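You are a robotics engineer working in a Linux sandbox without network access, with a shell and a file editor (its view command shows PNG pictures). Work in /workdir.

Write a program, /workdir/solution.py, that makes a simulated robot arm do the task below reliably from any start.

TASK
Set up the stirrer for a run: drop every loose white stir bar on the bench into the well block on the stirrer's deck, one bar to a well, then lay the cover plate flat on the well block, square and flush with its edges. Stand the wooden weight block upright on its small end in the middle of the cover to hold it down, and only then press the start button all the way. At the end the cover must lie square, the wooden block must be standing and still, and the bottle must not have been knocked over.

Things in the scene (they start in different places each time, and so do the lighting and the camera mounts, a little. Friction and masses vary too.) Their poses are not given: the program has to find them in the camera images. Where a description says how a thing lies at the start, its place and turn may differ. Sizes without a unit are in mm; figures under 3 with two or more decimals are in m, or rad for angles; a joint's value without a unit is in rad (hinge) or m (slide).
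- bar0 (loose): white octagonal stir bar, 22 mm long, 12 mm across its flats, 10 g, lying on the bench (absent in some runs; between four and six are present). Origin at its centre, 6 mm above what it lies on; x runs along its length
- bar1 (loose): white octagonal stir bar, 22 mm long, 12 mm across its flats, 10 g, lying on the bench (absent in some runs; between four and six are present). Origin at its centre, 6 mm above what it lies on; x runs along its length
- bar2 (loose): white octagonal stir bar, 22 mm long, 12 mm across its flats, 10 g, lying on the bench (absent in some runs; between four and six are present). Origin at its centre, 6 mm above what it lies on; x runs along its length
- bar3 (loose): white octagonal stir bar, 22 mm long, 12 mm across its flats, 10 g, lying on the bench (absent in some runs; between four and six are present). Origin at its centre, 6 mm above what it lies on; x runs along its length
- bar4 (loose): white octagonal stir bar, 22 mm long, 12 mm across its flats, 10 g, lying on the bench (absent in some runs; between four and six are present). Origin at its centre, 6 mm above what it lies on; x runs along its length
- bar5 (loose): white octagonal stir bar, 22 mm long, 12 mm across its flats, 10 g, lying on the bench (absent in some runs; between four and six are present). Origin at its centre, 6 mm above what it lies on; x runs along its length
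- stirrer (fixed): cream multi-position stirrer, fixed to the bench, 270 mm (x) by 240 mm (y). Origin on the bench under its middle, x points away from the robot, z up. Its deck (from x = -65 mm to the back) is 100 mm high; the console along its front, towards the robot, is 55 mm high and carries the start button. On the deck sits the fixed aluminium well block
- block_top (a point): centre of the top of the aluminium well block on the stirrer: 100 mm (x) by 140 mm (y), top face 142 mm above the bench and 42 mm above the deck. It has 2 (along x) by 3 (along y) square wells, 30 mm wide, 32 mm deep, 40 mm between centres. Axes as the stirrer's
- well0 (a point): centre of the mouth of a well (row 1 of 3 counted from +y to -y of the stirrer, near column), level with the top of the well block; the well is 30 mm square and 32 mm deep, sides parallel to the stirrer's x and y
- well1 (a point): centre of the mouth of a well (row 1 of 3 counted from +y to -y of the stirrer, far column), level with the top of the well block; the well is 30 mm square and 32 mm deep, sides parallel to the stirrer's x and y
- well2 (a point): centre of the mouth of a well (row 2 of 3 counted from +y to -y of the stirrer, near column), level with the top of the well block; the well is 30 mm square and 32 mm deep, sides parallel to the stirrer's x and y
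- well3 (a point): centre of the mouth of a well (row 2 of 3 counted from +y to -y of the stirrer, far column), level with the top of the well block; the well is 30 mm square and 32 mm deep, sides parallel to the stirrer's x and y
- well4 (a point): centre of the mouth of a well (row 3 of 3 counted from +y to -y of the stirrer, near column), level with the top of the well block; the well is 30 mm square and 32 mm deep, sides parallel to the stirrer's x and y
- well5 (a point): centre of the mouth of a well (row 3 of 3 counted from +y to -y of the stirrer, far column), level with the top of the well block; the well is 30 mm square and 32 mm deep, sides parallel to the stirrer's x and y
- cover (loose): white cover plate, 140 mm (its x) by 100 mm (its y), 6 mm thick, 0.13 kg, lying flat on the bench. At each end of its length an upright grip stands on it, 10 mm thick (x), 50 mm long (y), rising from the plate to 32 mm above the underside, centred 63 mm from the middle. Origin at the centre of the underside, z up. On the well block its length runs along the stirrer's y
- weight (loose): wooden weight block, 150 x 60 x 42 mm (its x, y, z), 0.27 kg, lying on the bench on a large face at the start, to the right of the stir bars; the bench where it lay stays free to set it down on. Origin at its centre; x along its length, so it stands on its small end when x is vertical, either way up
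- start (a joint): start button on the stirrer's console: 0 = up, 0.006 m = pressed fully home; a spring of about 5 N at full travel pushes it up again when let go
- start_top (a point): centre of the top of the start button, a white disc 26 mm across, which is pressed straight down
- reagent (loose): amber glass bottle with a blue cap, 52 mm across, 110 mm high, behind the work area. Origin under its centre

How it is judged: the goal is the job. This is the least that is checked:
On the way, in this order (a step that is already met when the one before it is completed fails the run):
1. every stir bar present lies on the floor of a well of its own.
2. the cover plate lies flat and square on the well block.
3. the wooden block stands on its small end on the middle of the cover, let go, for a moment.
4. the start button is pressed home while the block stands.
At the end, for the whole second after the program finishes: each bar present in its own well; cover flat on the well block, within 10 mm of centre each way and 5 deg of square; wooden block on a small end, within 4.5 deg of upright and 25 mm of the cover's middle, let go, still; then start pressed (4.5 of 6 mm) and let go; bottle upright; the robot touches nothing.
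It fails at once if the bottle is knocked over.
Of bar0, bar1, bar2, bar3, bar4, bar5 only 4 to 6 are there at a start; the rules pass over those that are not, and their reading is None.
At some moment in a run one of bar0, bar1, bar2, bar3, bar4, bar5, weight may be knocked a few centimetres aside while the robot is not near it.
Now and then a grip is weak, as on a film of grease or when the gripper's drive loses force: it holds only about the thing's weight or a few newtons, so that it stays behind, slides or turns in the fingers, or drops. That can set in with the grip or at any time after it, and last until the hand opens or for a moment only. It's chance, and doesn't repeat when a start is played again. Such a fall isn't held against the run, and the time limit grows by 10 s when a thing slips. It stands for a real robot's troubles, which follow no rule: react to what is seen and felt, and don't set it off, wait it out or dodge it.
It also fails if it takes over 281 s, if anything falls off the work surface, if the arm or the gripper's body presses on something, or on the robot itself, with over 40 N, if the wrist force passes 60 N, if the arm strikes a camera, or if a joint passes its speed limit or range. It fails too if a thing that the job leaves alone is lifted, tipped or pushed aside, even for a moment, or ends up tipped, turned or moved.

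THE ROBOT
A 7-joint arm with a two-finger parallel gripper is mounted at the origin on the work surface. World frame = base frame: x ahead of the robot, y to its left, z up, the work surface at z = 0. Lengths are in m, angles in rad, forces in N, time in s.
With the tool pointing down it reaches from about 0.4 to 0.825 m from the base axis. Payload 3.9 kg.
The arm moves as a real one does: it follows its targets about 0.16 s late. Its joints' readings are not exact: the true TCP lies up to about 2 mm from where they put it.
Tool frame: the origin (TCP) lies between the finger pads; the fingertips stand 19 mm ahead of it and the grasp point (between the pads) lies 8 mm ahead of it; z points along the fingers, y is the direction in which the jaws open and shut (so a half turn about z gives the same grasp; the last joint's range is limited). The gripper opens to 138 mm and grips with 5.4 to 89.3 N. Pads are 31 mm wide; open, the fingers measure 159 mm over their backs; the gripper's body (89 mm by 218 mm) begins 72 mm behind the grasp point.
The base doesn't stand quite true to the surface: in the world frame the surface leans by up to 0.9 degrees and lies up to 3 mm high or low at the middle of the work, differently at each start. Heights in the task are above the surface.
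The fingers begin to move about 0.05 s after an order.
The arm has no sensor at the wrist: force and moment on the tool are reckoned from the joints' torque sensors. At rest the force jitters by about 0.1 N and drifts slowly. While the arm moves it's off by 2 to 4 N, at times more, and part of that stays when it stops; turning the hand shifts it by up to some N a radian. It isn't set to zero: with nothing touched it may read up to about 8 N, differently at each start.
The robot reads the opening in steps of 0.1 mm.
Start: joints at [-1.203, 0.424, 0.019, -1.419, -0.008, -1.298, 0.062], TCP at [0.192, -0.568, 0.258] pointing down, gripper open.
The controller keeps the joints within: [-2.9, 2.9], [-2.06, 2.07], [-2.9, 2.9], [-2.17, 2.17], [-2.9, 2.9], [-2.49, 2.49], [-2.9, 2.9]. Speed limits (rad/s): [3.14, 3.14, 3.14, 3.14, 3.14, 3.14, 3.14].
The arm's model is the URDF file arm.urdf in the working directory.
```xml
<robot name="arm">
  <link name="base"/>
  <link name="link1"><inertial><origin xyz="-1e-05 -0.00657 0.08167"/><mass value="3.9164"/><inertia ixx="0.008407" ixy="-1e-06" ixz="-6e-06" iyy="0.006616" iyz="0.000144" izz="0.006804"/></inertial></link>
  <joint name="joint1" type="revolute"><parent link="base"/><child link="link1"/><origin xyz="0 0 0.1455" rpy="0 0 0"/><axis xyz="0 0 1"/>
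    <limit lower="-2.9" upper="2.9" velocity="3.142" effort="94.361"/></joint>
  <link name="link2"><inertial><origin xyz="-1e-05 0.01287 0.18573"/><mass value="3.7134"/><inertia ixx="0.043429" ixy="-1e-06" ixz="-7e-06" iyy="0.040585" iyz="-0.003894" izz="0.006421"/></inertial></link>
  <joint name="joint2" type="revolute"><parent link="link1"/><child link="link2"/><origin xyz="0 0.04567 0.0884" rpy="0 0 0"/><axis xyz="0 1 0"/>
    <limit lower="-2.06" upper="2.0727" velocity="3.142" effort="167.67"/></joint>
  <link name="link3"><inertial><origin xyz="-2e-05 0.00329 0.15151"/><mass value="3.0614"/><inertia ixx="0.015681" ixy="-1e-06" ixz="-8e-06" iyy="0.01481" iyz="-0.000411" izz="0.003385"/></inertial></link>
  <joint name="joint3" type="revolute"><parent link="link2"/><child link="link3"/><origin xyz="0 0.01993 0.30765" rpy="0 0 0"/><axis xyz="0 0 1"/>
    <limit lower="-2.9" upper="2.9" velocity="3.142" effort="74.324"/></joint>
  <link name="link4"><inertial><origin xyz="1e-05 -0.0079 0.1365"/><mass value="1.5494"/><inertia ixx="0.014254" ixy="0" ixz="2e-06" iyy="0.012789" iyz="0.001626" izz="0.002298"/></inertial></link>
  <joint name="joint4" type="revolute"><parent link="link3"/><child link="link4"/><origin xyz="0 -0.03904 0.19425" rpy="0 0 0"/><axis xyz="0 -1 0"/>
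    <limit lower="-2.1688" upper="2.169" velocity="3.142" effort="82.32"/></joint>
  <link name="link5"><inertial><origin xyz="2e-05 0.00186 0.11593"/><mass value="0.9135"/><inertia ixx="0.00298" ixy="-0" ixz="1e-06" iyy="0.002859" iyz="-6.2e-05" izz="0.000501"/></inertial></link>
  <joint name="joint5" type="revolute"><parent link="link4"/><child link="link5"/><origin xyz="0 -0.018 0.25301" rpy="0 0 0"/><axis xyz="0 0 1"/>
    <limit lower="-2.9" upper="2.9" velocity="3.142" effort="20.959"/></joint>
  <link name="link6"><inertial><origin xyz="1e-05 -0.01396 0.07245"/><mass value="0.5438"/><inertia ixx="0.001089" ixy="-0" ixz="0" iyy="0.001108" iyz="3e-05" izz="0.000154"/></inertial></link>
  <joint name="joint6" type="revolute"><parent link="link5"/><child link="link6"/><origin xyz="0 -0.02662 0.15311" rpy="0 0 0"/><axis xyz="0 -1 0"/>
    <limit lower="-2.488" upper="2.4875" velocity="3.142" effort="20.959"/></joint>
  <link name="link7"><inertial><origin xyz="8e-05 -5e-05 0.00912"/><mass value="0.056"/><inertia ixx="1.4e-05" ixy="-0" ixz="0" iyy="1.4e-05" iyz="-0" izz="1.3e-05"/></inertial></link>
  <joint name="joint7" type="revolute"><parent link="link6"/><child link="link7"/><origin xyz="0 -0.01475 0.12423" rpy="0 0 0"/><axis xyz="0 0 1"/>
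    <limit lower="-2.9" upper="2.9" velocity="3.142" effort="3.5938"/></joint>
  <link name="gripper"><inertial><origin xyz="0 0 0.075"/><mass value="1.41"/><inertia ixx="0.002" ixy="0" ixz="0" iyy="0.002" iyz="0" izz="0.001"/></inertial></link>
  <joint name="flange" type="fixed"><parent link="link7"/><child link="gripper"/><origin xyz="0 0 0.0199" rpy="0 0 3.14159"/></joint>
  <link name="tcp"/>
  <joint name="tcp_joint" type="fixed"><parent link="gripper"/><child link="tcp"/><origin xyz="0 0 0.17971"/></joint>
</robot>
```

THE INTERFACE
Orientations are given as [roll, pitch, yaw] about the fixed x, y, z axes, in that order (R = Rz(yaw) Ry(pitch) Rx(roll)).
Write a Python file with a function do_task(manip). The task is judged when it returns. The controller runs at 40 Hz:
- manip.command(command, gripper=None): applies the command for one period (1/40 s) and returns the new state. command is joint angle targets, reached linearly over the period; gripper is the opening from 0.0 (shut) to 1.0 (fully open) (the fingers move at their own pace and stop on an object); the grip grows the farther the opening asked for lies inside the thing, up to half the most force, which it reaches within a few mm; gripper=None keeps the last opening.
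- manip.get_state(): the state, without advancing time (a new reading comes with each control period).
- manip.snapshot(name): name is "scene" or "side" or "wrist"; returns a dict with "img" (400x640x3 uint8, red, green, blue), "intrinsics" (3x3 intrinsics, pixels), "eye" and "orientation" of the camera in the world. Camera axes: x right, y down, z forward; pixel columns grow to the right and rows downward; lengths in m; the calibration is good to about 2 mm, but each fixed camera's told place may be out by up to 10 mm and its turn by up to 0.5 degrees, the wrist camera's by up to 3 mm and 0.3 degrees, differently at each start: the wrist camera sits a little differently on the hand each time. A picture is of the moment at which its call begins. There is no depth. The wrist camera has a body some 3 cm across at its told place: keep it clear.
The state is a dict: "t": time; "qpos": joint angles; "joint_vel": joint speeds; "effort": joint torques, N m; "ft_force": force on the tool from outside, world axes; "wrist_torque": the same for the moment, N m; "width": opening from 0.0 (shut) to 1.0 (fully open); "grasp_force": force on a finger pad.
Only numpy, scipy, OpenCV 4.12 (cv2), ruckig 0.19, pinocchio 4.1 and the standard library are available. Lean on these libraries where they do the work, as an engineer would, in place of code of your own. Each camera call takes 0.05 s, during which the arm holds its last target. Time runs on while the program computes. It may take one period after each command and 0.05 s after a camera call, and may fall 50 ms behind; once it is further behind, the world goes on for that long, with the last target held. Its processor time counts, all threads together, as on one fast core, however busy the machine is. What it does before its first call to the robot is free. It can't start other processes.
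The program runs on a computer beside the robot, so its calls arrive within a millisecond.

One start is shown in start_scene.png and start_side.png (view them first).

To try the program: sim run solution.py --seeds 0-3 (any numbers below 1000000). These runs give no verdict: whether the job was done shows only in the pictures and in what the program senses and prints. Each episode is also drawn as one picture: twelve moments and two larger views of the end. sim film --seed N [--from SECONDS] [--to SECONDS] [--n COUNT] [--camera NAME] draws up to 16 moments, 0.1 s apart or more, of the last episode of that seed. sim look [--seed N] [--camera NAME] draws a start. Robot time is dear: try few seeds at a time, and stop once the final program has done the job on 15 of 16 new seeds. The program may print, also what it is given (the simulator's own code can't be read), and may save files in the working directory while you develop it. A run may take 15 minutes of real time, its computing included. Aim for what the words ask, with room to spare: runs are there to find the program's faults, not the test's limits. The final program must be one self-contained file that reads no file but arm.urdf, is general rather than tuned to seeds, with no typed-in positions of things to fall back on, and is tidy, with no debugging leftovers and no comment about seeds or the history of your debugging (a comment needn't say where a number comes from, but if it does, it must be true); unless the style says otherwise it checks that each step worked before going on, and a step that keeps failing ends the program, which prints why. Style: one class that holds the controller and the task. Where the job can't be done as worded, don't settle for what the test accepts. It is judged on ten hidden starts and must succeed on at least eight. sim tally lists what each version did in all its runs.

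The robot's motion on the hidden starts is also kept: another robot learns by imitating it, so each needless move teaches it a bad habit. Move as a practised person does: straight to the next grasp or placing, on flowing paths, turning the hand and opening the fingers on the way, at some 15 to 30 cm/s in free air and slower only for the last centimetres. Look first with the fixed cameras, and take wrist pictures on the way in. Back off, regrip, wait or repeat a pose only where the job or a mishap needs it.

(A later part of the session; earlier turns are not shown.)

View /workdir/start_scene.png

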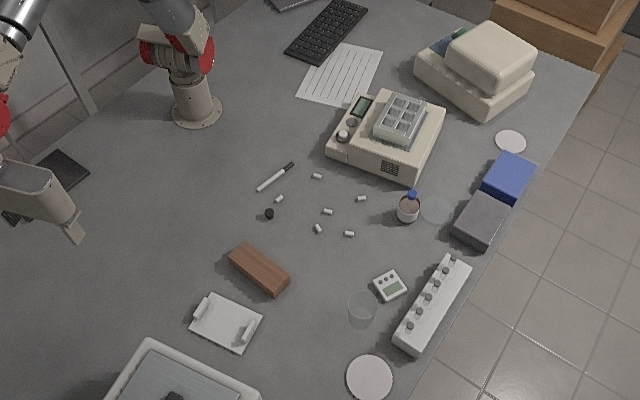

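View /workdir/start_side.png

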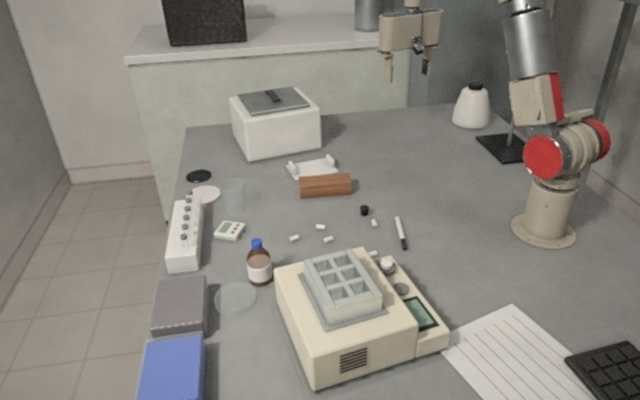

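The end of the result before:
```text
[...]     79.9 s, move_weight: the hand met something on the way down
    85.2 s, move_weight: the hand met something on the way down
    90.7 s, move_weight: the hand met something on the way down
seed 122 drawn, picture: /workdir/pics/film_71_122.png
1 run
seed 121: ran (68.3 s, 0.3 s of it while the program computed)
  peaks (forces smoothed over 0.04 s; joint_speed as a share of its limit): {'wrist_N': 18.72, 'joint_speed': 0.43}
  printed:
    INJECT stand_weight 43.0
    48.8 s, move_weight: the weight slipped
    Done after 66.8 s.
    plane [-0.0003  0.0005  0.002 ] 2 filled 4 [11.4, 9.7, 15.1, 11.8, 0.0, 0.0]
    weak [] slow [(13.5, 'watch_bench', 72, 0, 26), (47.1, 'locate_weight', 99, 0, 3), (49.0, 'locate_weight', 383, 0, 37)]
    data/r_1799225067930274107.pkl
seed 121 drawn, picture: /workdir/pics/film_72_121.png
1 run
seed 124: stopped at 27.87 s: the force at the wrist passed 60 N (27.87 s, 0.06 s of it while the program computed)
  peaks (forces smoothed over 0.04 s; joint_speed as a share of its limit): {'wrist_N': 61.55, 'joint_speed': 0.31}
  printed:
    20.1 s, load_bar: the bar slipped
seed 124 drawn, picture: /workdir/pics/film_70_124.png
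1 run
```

```bash
cd /workdir && wc -l head.py tail.py && cat tail.py | head -520
```

View /workdir/pics/film_70_124.png

```text
  528 head.py
 1079 tail.py
 1607 total


# ---------------------------------------------------------------- controller and task

class StirrerSetup:
    """Moves the hand along overlapping smooth strokes, keeps track of the bench, and does the job.

    Each step of the job returns None, or what went wrong. What is seen on the way to the next step can
    undo an earlier one, which is then done again.
    """

    def __init__(self, manip):
        for count, size in ((1, 30), (55, 1)):   # claim memory now, as page faults would stall the arm in mid-move
            [np.ones(size << 20, np.uint8) for _ in range(count)]
        self.manip = manip
        self.model = pin.buildModelFromUrdf("arm.urdf")
        self.data = self.model.createData()
        self.tcp = self.model.getFrameId("tcp")
        self.otg = ruckig.Ruckig(1)
        self.state = manip.get_state()
        self.q = np.array(self.state["qpos"])
        T = self.hand_frame()
        self.path = np.array([[*T[:3, 3], yaw_of(T), 0.0]])   # the pose last commanded, then those to come
        self.opening = self.held_width = STROKE
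        self.history = [(self.state["ft_force"][2], T[2, 3])] * 8   # upward force and height of the tool

        self.mount_error = np.zeros(3)    # of the wrist camera, in the tool frame
        self.scene_error = None           # of the scene camera's place
        self.block_seen = None            # where the scene camera puts the well block
        self.eye = None                   # the wrist camera as seen from the tool frame
        self.bench_warmth = 0.0
        self.heights = {}                 # measurements of the bench's surface
        self.plane, self.plane_doubt = np.zeros(3), np.diag([0.003, 0.008, 0.008]) ** 2
        self.block = self.button = self.cover = self.weight = self.bottle = None
        self.bars, self.beakers, self.clutter = [], [], []
        self.newcomers = []               # bars that turned up later, which accounts for others that vanish
        self.phantoms = []                # places where a bar seemed to be, but was not

        self.filled = np.zeros(len(WELLS), bool)
        self.sightings = [[] for _ in WELLS]   # scores of each well in the pictures since it was filled
        self.empty_scores = []
        self.unchecked_well = None
        self.spare = None                 # where the weight lay
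        self.dropped = self.covered = self.weighted = self.pressed = False

    def run(self):
        self.survey()
        failures = Counter()
        while step := self.next_step():
            trouble = step()
            if trouble:
                print(f"{self.state['t']:.1f} s, {step.__name__}: {trouble}")
                failures[step.__name__] += 1
                if failures[step.__name__] > 9:
                    raise RuntimeError(f"{step.__name__} keeps failing: {trouble}")
        print(f"Done after {self.state['t']:.1f} s.")

    def next_step(self):
        if leans(self.weight):
            return self.rescue_weight
        if not self.covered:
            if self.weight[2, 3] > BLOCK_HEIGHT:
                return self.move_weight
            return self.load_bar if self.bars and self.free_well() is not None else self.lay_cover
        if not self.weighted:
            return self.move_weight
        return None if self.pressed else self.press_start

    # ------------------------------------------------------------ motion

    @property
    def width(self):
        return self.state["width"] * STROKE

    def hand_frame(self):
        """Where the joint readings put the tool."""
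        pin.framesForwardKinematics(self.model, self.data, np.array(self.state["qpos"]))
        return self.data.oMf[self.tcp].homogeneous.copy()

    def solve(self, pose, q, rounds=2):
        goal, q = tool_frame(pose), q.copy()
        for _ in range(rounds):
            J = pin.computeFrameJacobian(self.model, self.data, q, self.tcp, pin.LOCAL_WORLD_ALIGNED)[:, ARM_JOINTS]
            now = pin.updateFramePlacement(self.model, self.data, self.tcp)
            error = np.r_[goal[:3, 3] - now.translation, pin.log3(goal[:3, :3] @ now.rotation.T)]
            q[ARM_JOINTS] += np.clip(np.linalg.solve(J.T @ J + 1e-5 * np.eye(6), J.T @ error), -0.4, 0.4)
        return q

    def reachable(self, pose):
        """Whether the arm can take a pose, and one a hand's breadth above it, clear of its limits and singularities."""
        bearing = bearing_of(pose)
        q = np.array([bearing, 0.6, self.q[2], -1.5, 0, -1.0, bearing - pose[3]])
        for rise in (0, 0.1):
            q = self.solve(pose + (0, 0, rise, 0, 0), q, 7)
            if np.any(np.abs(q) > JOINT_RANGE) or q[3] > -0.45 or q[5] > -0.35:
                return False
        return abs(bearing - pose[3]) < 2.5

    def joint_rate(self, poses):
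        """The fastest turning of a joint along evenly spaced poses, per whole way; large near a singularity."""
        joints = list(itertools.accumulate(poses[1:], lambda q, pose: self.solve(pose, q), initial=self.solve(poses[0], self.q, 5)))
        return np.abs(np.diff(joints, axis=0)).max() * (len(poses) - 1)

    def tick(self):
        """Command the next pose of the path for one period."""
        if len(self.path) > 1:
            self.path = self.path[1:]
        q = np.clip(self.solve(self.path[0], self.q), -JOINT_RANGE, JOINT_RANGE)
        self.q += (q - self.q) / max(1.0, np.abs(q - self.q).max() / JOINT_STEP)
        self.state = self.manip.command(self.q.copy(), float(np.clip(self.opening / STROKE, 0, 1)))
        self.history = self.history[1:] + [(self.state["ft_force"][2], self.hand_frame()[2, 3])]

    def play(self, ticks=None, alarm=bool):
        """Follow the path for some periods, or to its end; False if the alarm cut it short."""
        for _ in range(len(self.path) - 1 if ticks is None else ticks):
            self.tick()
            if alarm():
                return False
        return True

    def profile(self, delta, speed):
        """Progress from 0 to 1, period by period, of a jerk-limited stroke."""
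        length = length_of(delta)
        order, trajectory = ruckig.InputParameter(1), ruckig.Trajectory(1)
        order.target_position, order.max_velocity = [length], [speed]
        order.max_acceleration, order.max_jerk = [ACCELERATION], [JERK]
        self.otg.calculate(order, trajectory)
        times = np.linspace(0, trajectory.duration, int(np.ceil(trajectory.duration / DT)) + 1)
        return np.array([trajectory.at_time(t)[0][0] for t in times]) / length

    def stroke(self, delta, speed, start=0, bow=0.0):
        """Add a displacement to the path, on top of what is under way; returns the period in which it ends."""
        delta = np.r_[delta, np.zeros(5 - len(delta))]
        progress = self.profile(delta, speed)
        end = start + len(progress)
        self.path = np.vstack([self.path, np.tile(self.path[-1], (max(0, end - len(self.path)), 1))])
        self.path[start:end] += curve(progress, delta, bow)
        self.path[end:] += delta
        return end - 1

    def halt(self):
        """Drop the rest of the path and brake smoothly."""
        step = self.path[min(1, len(self.path) - 1)] - self.path[0]
        self.path = self.path[0] + np.r_[0, np.cumsum(np.cos(np.arange(1, 10) / 10 * np.pi / 2) ** 2)][:, None] * step

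    def hand_points(self, opening):
        return np.vstack([HAND] + [FINGER_POINTS + (0, side * (opening / 2 + 0.0055), 0) for side in (-1, 1)])

    def detour(self, start, goal, load):
        """How far a carry bows towards the robot, so that the load would not hit the bottle if it fell."""
        a, b = (apply(tool_frame(pose), np.vstack(load).mean(0))[:2] for pose in (start, goal))
        length = np.linalg.norm(b - a)
        if length < 0.2:
            return np.zeros(5)
        along = (b - a) / length
        inward = np.array([-along[1], along[0]]) * np.sign(along[1])
        share = np.clip((self.bottle[:2, 3] - a) @ along / length, 0.1, 0.9)
        lack = 0.13 - (a - self.bottle[:2, 3]) @ inward
        return np.r_[inward * np.clip(lack / (4 * share * (1 - share)), 0, 0.22 * length), 0, 0, 0]

    def route(self, goal, obstacles, load=(), drop=0.07, last=0.012, speed=EASE):
        """Plan an arc to a pose, in which rising, crossing and sinking overlap as far as the obstacles allow.

        The hand arrives straight down from drop above the goal, and takes the last part at the given speed.
        """
        start, goal = self.path[-1], np.array(goal, float)
        across = (goal - start) * (1, 1, 0, 1, 1)
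        span = np.linalg.norm(across * (1, 1, 0, 0.11, 0.11))
        bow = self.detour(start, goal, load) if load else np.zeros(5)
        points = np.vstack([self.hand_points(max(self.opening, self.width)), *load])
        knots = np.linspace(0, 1, int(span / 0.025) + 3)
        poses = start + curve(knots, across, bow)
        lowest = []
        for pose in poses:
            placed = apply(tool_frame(pose), points)
            beside, above = gaps(placed, obstacles[np.hypot(*(obstacles[:, :2] - pose[:2]).T) < 0.33])
            room = above[beside < 0.02].min(initial=placed[:, 2].min() - self.bench_z(pose))
            lowest.append(pose[2] + 0.018 - room)
        poses[:, 2] = max(start[2], goal[2] + drop)
        pace = min(CRUISE / np.hypot(1, 2.5 * np.linalg.norm(bow) / max(span, 0.2)),
                   JOINT_SPEED * length_of(across) / max(self.joint_rate(poses), 1e-5))
        progress = self.profile(across, pace)
        lowest = np.interp(progress, knots, lowest)
        ticks = np.arange(len(progress))
        left, short = progress * span > 0.002, (1 - progress) * span > 0.002
        top = max(lowest[left & short].max(initial=start[2]), start[2], goal[2] + drop, goal[2] + last)
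        risen = self.stroke((0, 0, top - start[2]), HOIST)
        rising = np.minimum.accumulate(self.path[::-1, 2])[::-1]
        wait = (np.searchsorted(rising, np.minimum(lowest, top) - 1e-4) - ticks)[left].max(initial=0)
        self.stroke(across, pace, wait, bow)
        fall = np.r_[0, 0, goal[2] + last - top, 0, 0]
        sinking = top + fall[2] * self.profile(fall, HOIST)
        allowed = np.searchsorted(-sinking, 1e-4 - np.clip(lowest, goal[2] + drop, top))
        begin = (ticks + wait - allowed)[short].max(initial=max(risen - 8, 0))
        end = self.stroke(fall, HOIST, begin)
        self.stroke((0, 0, -last), speed, max(begin, end - 7, wait + len(progress) - 12))

    def settle(self, tolerance=0.0013, alarm=bool):
        """Finish the path and let the arm catch up; False if the alarm went off."""
        def there():
            return np.linalg.norm(self.hand_frame()[:3, 3] - self.path[0, :3]) < tolerance

        if self.play(alarm=alarm) and not there():
            self.play(24, lambda: there() or alarm())
        return not alarm()

    def land(self, limit, alarm=bool, zone=0.035):
        """Follow the path down, but stop where the open fingers touch or something pushes up by limit; True if so."""
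        while self.path[0, 2] - self.path[-1, 2] > zone:
            if not self.play(1, alarm):
                return False
        rest = np.mean(self.history, axis=0)[0]
        empty = self.width < self.opening + 0.003

        def touching():
            force, height = np.array(self.history[-3:]).T
            stalled = height[0] - height[-1] < 0.0006
            return force.mean() - rest > (limit if stalled else limit + 8) or (empty and self.state["grasp_force"] > 0.8)

        self.settle(alarm=lambda: touching() or alarm())
        if not touching():
            return False
        self.path = self.path[:1].copy()
        self.path[0, 2] = self.history[-1][1]
        return True

    def grip(self, least, most):
        """Close the fingers; True if they stop on something of a thickness in the given range."""
        self.opening = max(0.0, least - 0.007)
        for k in range(40):
            before = self.width
            self.tick()
            if k > 4 and abs(self.width - before) < 0.00025:
                break
        self.held_width = self.width
        return least < self.width < most

    def release(self, gap):
        self.opening = max(self.width, self.held_width) + gap
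        self.play(16, lambda: self.width > self.opening - gap / 3)

    def choose(self, grasps, obstacles, enough=0.01):
        """The reachable grasp that best trades its cost against the room it leaves around the hand."""
        best, top = None, -np.inf
        for grasp in sorted(grasps, key=lambda grasp: grasp.cost):
            if enough - grasp.cost <= top:
                break
            points = apply(tool_frame(grasp.pose), self.hand_points(grasp.opening))
            grasp.room = np.maximum(*gaps(points, obstacles)).min(initial=1) if len(obstacles) else 1
            score = min(grasp.room, enough) + min(grasp.room - 0.004, 0) - grasp.cost
            if score > top and self.reachable(grasp.pose):
                best, top = grasp, score
        return best

    # ------------------------------------------------------------ the picture of the bench

    def bench_z(self, place):
        return self.plane @ (1, *(place[:2] - BENCH_CENTRE))

    def bench_patch(self, centre=BENCH_CENTRE, size=BENCH_SIZE, z=0.0):
        return frame((*centre, self.bench_z(centre) + z), 0, -self.plane[1], self.plane[2]), size

    def note_height(self, name, place, z, sigma):
        """Take a measured height of the bench into the plane that stands for it."""
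        self.heights[name] = np.r_[1, place[:2] - BENCH_CENTRE, z] / sigma
        rows = np.array(list(self.heights.values()))
        self.plane_doubt = np.linalg.inv(rows[:, :3].T @ rows[:, :3] + np.diag(np.array([0.003, 0.008, 0.008]) ** -2))
        self.plane = self.plane_doubt @ rows[:, :3].T @ rows[:, 3]

    def shapes(self, *left_out):
        """Convex shapes of the large things."""
        things = {"stirrer": (self.block, STIRRER), "bottle": (self.bottle, [BOTTLE]),
                  "cover": (self.cover, COVER), "weight": (self.weight, [WEIGHT])}
        return [apply(T, part) for name, (T, parts) in things.items() for part in parts
                if name not in left_out and T is not None]

    def obstacles(self, *left_out, bar=None):
        """Everything on the bench as upright prisms, but for the named things and the given bar."""
        rounds = [(self.bottle, 0.026, 0.085), (self.bottle, 0.019, 0.11), (self.button, 0.021, BUTTON_HEIGHT)]
        rounds += [(T, BEAKER_RADIUS, BEAKER_HEIGHT) for T in self.beakers if bar is None or apart(T, bar) > 0.05]
        prisms = [(*T[:2, 3], 0, 0, 0, radius, self.bench_z(T[:2, 3]) + height) for T, radius, height in rounds]
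        prisms += [prism(shape) for shape in self.shapes("bottle", *left_out)]
        prisms += [prism(apply(T, BAR)) for T in self.bars if T is not bar]
        prisms += [p for p in self.clutter if bar is None or gaps([bar[:3, 3]], [p])[0] > 0.004]
        return np.array(prisms)

    def hand_shapes(self, width):
        fingers = [FINGER + (0, side * (width / 2 + 0.0055), 0) for side in (-1, 1)]
        return fingers + [box((0.036, 0.24, 0.02), (0, 0, -0.067))]

    def look(self, camera, load=()):
        """Take a picture, with the robot and the shapes it holds (given in the tool frame) blanked out."""
        if len(self.path) > 4:   # the targets stand still for two periods: lead by one before, catch up by one after
            self.path = self.path[1:]
            self.tick()
            self.path = self.path[1:]
        self.state = self.manip.get_state()
        view = make_view(self.manip.snapshot(camera))
        view.hand = self.hand_frame()
        shapes = [apply(view.hand, shape) for shape in self.hand_shapes(self.width) + list(load)]
        if camera == "wrist":
            view.T[:3, 3] -= view.hand[:3, :3] @ self.mount_error
            view.free[305:] = 0
        else:
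            joints = [box((0.11, 0.11, 0.11), self.data.oMi[k].translation) for k in (1, 2, 4, 6, 7)]
            shapes += [apply(view.hand, BODY)] + [np.vstack(pair) for pair in zip(joints, joints[1:])]
            if camera == "scene" and self.scene_error is not None:
                view.T[:3, 3] -= self.scene_error
        return hide(view, shapes, 3)

    def play_to_view(self, points, height, alarm=bool, within=np.inf):
        """Follow the path to the best moment for a wrist picture of some points, early enough to correct its end."""
        eye = hide(self.eye, self.hand_shapes(self.opening), 8)
        to_go, gone = self.path - self.path[-1], self.path - self.path[0]
        early = (to_go[:, 2] >= height) | (np.hypot(*to_go[:, :2].T) > 0.06)
        last = max(np.flatnonzero(early & (np.hypot(*gone[:, :2].T) < within)), default=0)
        moments = np.arange(last, -1, -3)
        scores = [in_sight(eye, apply(np.linalg.inv(tool_frame(self.path[k])), points)) - 0.004 * (last - k)
                  for k in moments]
        return self.play(moments[np.argmax(scores)] + LAG - 2, alarm)

    def hover(self, place, yaw):
        """Stop with the hand upright and the wrist camera looking down on a place, as nearly as the arm reaches."""
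        self.halt()
        yaw = np.clip(yaw, bearing_of(place) - 1.6, bearing_of(place) + 1.6)
        spot = place[:2] - 0.03 * np.array([np.cos(yaw), np.sin(yaw)])
        spot *= np.clip(np.hypot(*spot), 0.42, 0.72) / np.hypot(*spot)
        self.route((*spot, place[2] + 0.16, yaw, 0), self.obstacles(), drop=0, last=0)
        self.settle(0.004)

    def survey(self):
        """Find everything with the fixed cameras, and the wrist camera's true place from the finger pads."""
        scene, side = (make_view(self.manip.snapshot(camera)) for camera in ("scene", "side"))
        score, T = search_flat([scene, side], MOUTHS, self.bench_patch(z=BLOCK_HEIGHT), range(-30, 31, 5), 0.004)
        strength, self.bottle = find_cap([scene, side], BENCH, 0.003)
        if score < 0.3 or strength < 12:
            raise RuntimeError("the well block or the bottle is not to be seen")
        self.block = fit_resting(scene, scene.grey, MOUTHS, T, (2, 2, 1))[0]
        self.block_seen = self.block[:3, 3].copy()
        self.button = self.find_button(scene, 0.002)[1]
        bare = hide(scene, self.shapes(), 4)
        self.cover, self.weight = self.find_cover(bare, self.bench_patch()), find_weight(bare, 0, RESTS[2:])
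        if self.cover is None or self.weight is None:
            raise RuntimeError("the cover or the weight is not to be seen")
        self.spare = self.weight.copy()
        self.bench_warmth = np.median(rectify(scene, scene.warm, BENCH, 0, 0.01)[0])
        self.beakers = find_beakers(bare)
        self.update_bars(scene)
        self.newcomers = []
        small = find_clutter(hide(scene, self.shapes() + [apply(T, BAR * 1.5) for T in self.bars], 5))
        self.clutter = [prism(points + (0, 0, 0.014)) for points in small]

        self.state = self.manip.get_state()
        eye = make_view(self.manip.snapshot("wrist"))
        eye.T = np.linalg.inv(self.hand_frame()) @ eye.T
        points, normals, signs = outline(eye, np.eye(4), PAD_FACES, 3)
        inner = normals[:, 0] * points[:, 1] < 0
        pads, share = fit_edges(eye, eye.grey, (points[inner], normals[inner], signs[inner]), np.eye(4),
                                [0.003] * 3 + [1e-4] * 3, (16, 8, 3, 2), floor=8, bevel=0.01)
        if share > 0.6:
            self.mount_error = pads[:3, 3]
        eye.T[:3, 3] -= self.mount_error
        eye.free[:] = 0
        eye.free[12:300, 12:-12] = 255
        self.eye = eye

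    def find_cover(self, view, patch):
        score, T = search_flat([view], PLATE, patch, range(0, 180, 6), 0.004, 1.5)
        T, share = fit_resting(view, view.grey, PLATE, T, (4, 3, 2, 1))
        return T if score > 0.35 and share > 0.35 else None

    def on_open_bench(self, view, T):
        """Whether a spot is within reach, short of the stirrer's far side, and on ground of the bench's colour."""
        warmth = np.percentile(sample(view.warm, project(view, T[:3, 3] + ring(0.02))), 30) - self.bench_warmth
        beyond = apply(np.linalg.inv(self.block), T[:3, 3])[1] > STIRRER[1][:, 1].max()
        return 0.33 < np.hypot(*T[:2, 3]) < 0.81 and not beyond and warmth < 7

    def update_bars(self, view, close=False):
        """Merge the bars that a view shows on the bench with those known; a close view overrules a distant one."""
        view = hide(view, self.shapes(), 5 if close else 1)
        below = view.T[:2, 3] + view.T[2, 3] * view.T[:2, 2]
        patch = self.bench_patch(below, (0.5, 0.5)) if close else self.bench_patch()
        seen = [T for T in find_bars(view, patch, 0.00125 if close else 0.0015, close and self.dropped)
                if self.on_open_bench(view, T)]
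        if close and self.scene_error is None:
            self.anchor(seen)
        if not close:
            seen = [next((old for old in self.bars if apart(old, T) < 0.01), T) for T in seen if not near(T, self.phantoms, 0.006)]
        self.newcomers += [(T, close) for T in seen if not near(T, self.bars, 0.015)]
        kept = []
        for old in self.bars:
            if near(old, seen, 0.015):
                continue
            gone = on_bench(old) and in_sight(view, apply(old, BAR * 2)) == 1 and (not close or apart(old, patch[0]) < 0.2)
            causes = [k for k, (T, sure) in enumerate(self.newcomers) if 0.015 * sure <= apart(old, T) < 0.15]
            if gone and causes:
                del self.newcomers[causes[-1]]
            else:
                kept.append(old)
        self.bars = seen + kept

    def spot_bar(self, view, place, size):
        """Look closely around a place for a bar that is not yet known."""
        things = self.shapes() + [corners_of(p) for p in self.clutter] + [apply(T, BAR * 0.8) for T in self.bars]
        T = find_touching_bar(hide(view, things, 1), self.bench_patch(place[:2], (size, size)))
        return T if T is not None and self.on_open_bench(view, T) else None

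    def forget(self, bar):
        self.bars = [T for T in self.bars if T is not bar]

    def update_strays(self, view):
        """Look for bars that lie on the console, the deck or the rims of the well block."""
        seen = [T for T in find_strays(view, self.block)
                if apart(T, self.button) > 0.022 and sum(apart(T, phantom) < 0.008 for phantom in self.phantoms) < 2]
        self.bars = seen + [old for old in self.bars if not near(old, seen, 0.015)]

    def anchor(self, seen):
        """Shift all that the scene camera placed, so that its bars agree with the wrist camera's."""
        errors = np.array([old[:2, 3] - T[:2, 3] for old in self.bars for T in seen if apart(old, T) < 0.025])
        if len(errors):
            agreement = np.linalg.norm(errors[:, None] - errors, axis=2) < 0.005
            self.scene_error = np.r_[errors[agreement[np.argmax(agreement.sum(1))]].mean(0), 0]
            for T in [self.block, self.button, self.bottle, self.cover, self.weight, self.spare] + self.beakers + self.bars:
                T[:3, 3] -= self.scene_error
            for p in self.clutter:
                p[:2] -= self.scene_error[:2]

    def watch_bench(self):
        """Look over the bench with the scene camera for whatever has moved."""
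        view = self.look("scene")
        if self.weight[2, 3] < 0.1 and in_sight(view, apply(self.weight, WEIGHT * 1.3)) == 1:
            T = find_weight(hide(view, self.shapes("weight", "cover"), 4), self.bench_z(self.weight[:2, 3]),
                                 [RESTS[up_axis(self.weight)]])
            if T is not None and (apart(T, self.weight) > 0.008 or abs(T[:3, 0] @ self.weight[:3, 0]) < 0.995):
                self.weight = T
        if not self.covered:
            self.update_bars(view)

    def see_bottle(self, view):
        if in_sight(view, apply(self.bottle, ring(0.03, 0.11))) == 1:
            strength, T = find_cap([view], self.bench_patch(self.bottle[:2, 3], (0.09, 0.09)), 0.0015)
            if strength > 15 and apart(T, self.bottle) < 0.02:
                self.bottle = T

    def see_block(self, view):
        """Refine the well block from a wrist picture; the spacing of its wells also tells its height."""
        T = self.block
        if "block" not in self.heights:
            T = frame((*T[:2, 3], self.bench_z(T[:2, 3]) + BLOCK_HEIGHT), yaw_of(T))
            T = search_flat([view], MOUTHS, (T, (0.19, 0.19)), (-2.5, 0, 2.5), 0.002)[1]
        T, share = fit_resting(view, view.grey, MOUTHS, T, (5, 4, 2, 2), 0.005 if "block" not in self.heights else 0.0005)
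        if share > 0.55 and in_sight(view, apply(T, WELLS)) > 0.45:
            self.button[:3, 3] += T[:3, 3] - self.block[:3, 3]
            self.block = T
            self.note_height("block", T[:2, 3], T[2, 3] - BLOCK_HEIGHT, 0.001)

    def see_wells(self, view):
        """By how much each well scores above the empty ones seen so far; NaN for those out of sight."""
        scores = well_scores(view, self.block)
        self.empty_scores += list(scores[~self.filled & np.isfinite(scores)])
        scores -= np.median(self.empty_scores or np.nan)
        for k in np.flatnonzero(self.filled & np.isfinite(scores)):
            self.sightings[k].append(scores[k])
        return scores

    def free_well(self):
        """The farthest well not yet used, so that a bar passes over no full one, or else one that looks empty."""
        if not self.filled.all():
            return np.flatnonzero(~self.filled)[0]
        fullness = [np.mean(scores or FULL_WELL) for scores in self.sightings]
        return np.argmin(fullness) if min(fullness) <= FULL_WELL else None

    # ------------------------------------------------------------ the bars

    def bar_grasps(self, bar, centre, stances, like):
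        """Grasps from all round, the cheapest being across the bar with the hand upright."""
        bearing, heading = bearing_of(centre), yaw_of(bar)
        for turn, (tilt, shift) in itertools.product(np.radians(range(0, 360, 15)), stances):
            yaw = bearing + wrap(heading + turn - bearing)
            cost = 0.001 * abs(np.sin(turn)) + 0.004 * min(abs(wrap(turn, np.pi / 2)) / 0.5, 1)
            cost += 0.007 * tilt ** 2 + 0.002 * abs(tilt) + 0.2 * abs(shift) + 0.0003 * (yaw - bearing) ** 2
            if like is not None:
                cost += 0.003 * (abs(yaw - like.pose[3]) + abs(tilt - like.pose[4]))
            # A tilted hand takes the bar with the lower corner of its pads.
            ahead = shift + TIP * np.sin(tilt) - max(-0.009, min(0.02 * tilt, 0.009))
            height = 0.002 + 0.0155 * abs(np.sin(tilt)) + TIP * np.cos(tilt) - 0.006
            pose = np.array([*(centre + (ahead * np.cos(yaw), ahead * np.sin(yaw), height)), yaw, tilt])
            size = 0.012 * abs(np.cos(turn)) + 0.022 * abs(np.sin(turn))
            for gap, extra in ((0.019, 0), (0.013, 0.002)):
                yield SimpleNamespace(pose=pose, opening=size + gap, cost=cost + extra, bar=bar, centre=centre)

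    def plan_bar_grasp(self, bar, like=None):
        centre = np.r_[bar[:2, 3], self.bench_z(bar[:2, 3]) + 0.006 if on_bench(bar) else bar[2, 3]]
        obstacles = self.obstacles(bar=bar)
        obstacles = obstacles[gaps([centre], obstacles)[0][:, 0] < 0.2]
        grasps = []
        for stances in STANCES:
            grasps += self.bar_grasps(bar, centre, stances, like)
            grasp = self.choose(grasps, obstacles)
            if grasp is not None and grasp.room > 0.005:
                break
        if grasp is not None:
            row = np.r_[1, centre[:2] - BENCH_CENTRE]
            doubt = np.sqrt(row @ self.plane_doubt @ row)
            grasp.feel = 0.002 + 2.5 * doubt if on_bench(bar) and doubt > 0.0013 else 0.0   # how far to feel on for the bench
        return grasp

    def load_bar(self):
        grasps = []
        for bar in sorted(self.bars, key=lambda T: np.linalg.norm(T[:2, 3] - self.path[-1, :2])):
            grasp = self.plan_bar_grasp(bar)
            if grasp is not None:
                grasps.append(grasp)
                if grasp.room > 0.005:
                    break
        if not grasps:
            self.phantoms, self.bars = self.phantoms + self.bars, []
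            return "what looks like a bar is out of reach"
        return self.fetch_bar(max(grasps, key=lambda grasp: grasp.room))
```

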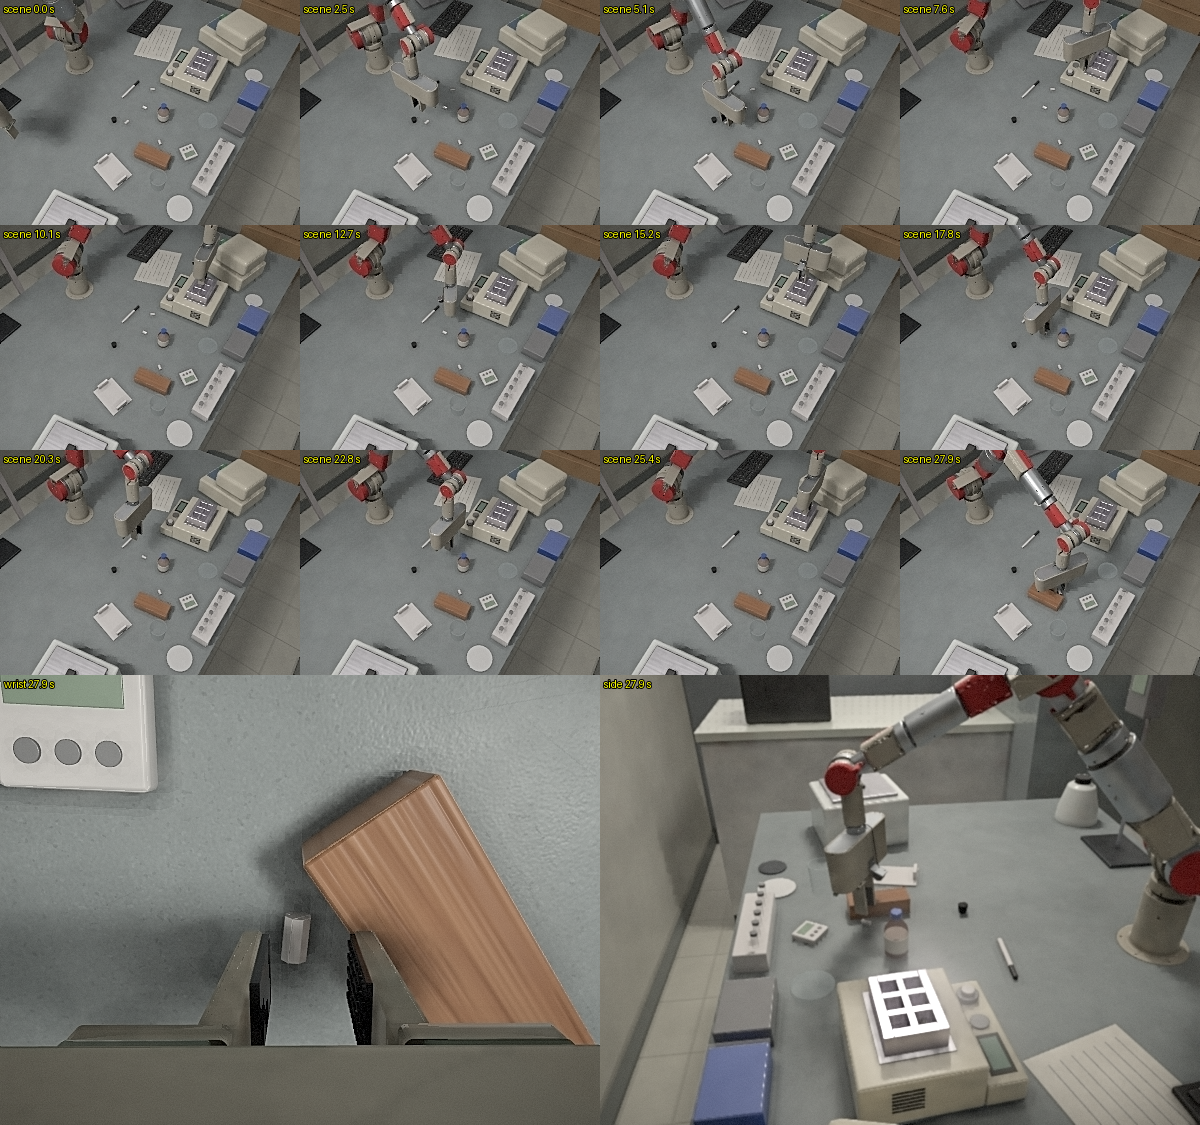

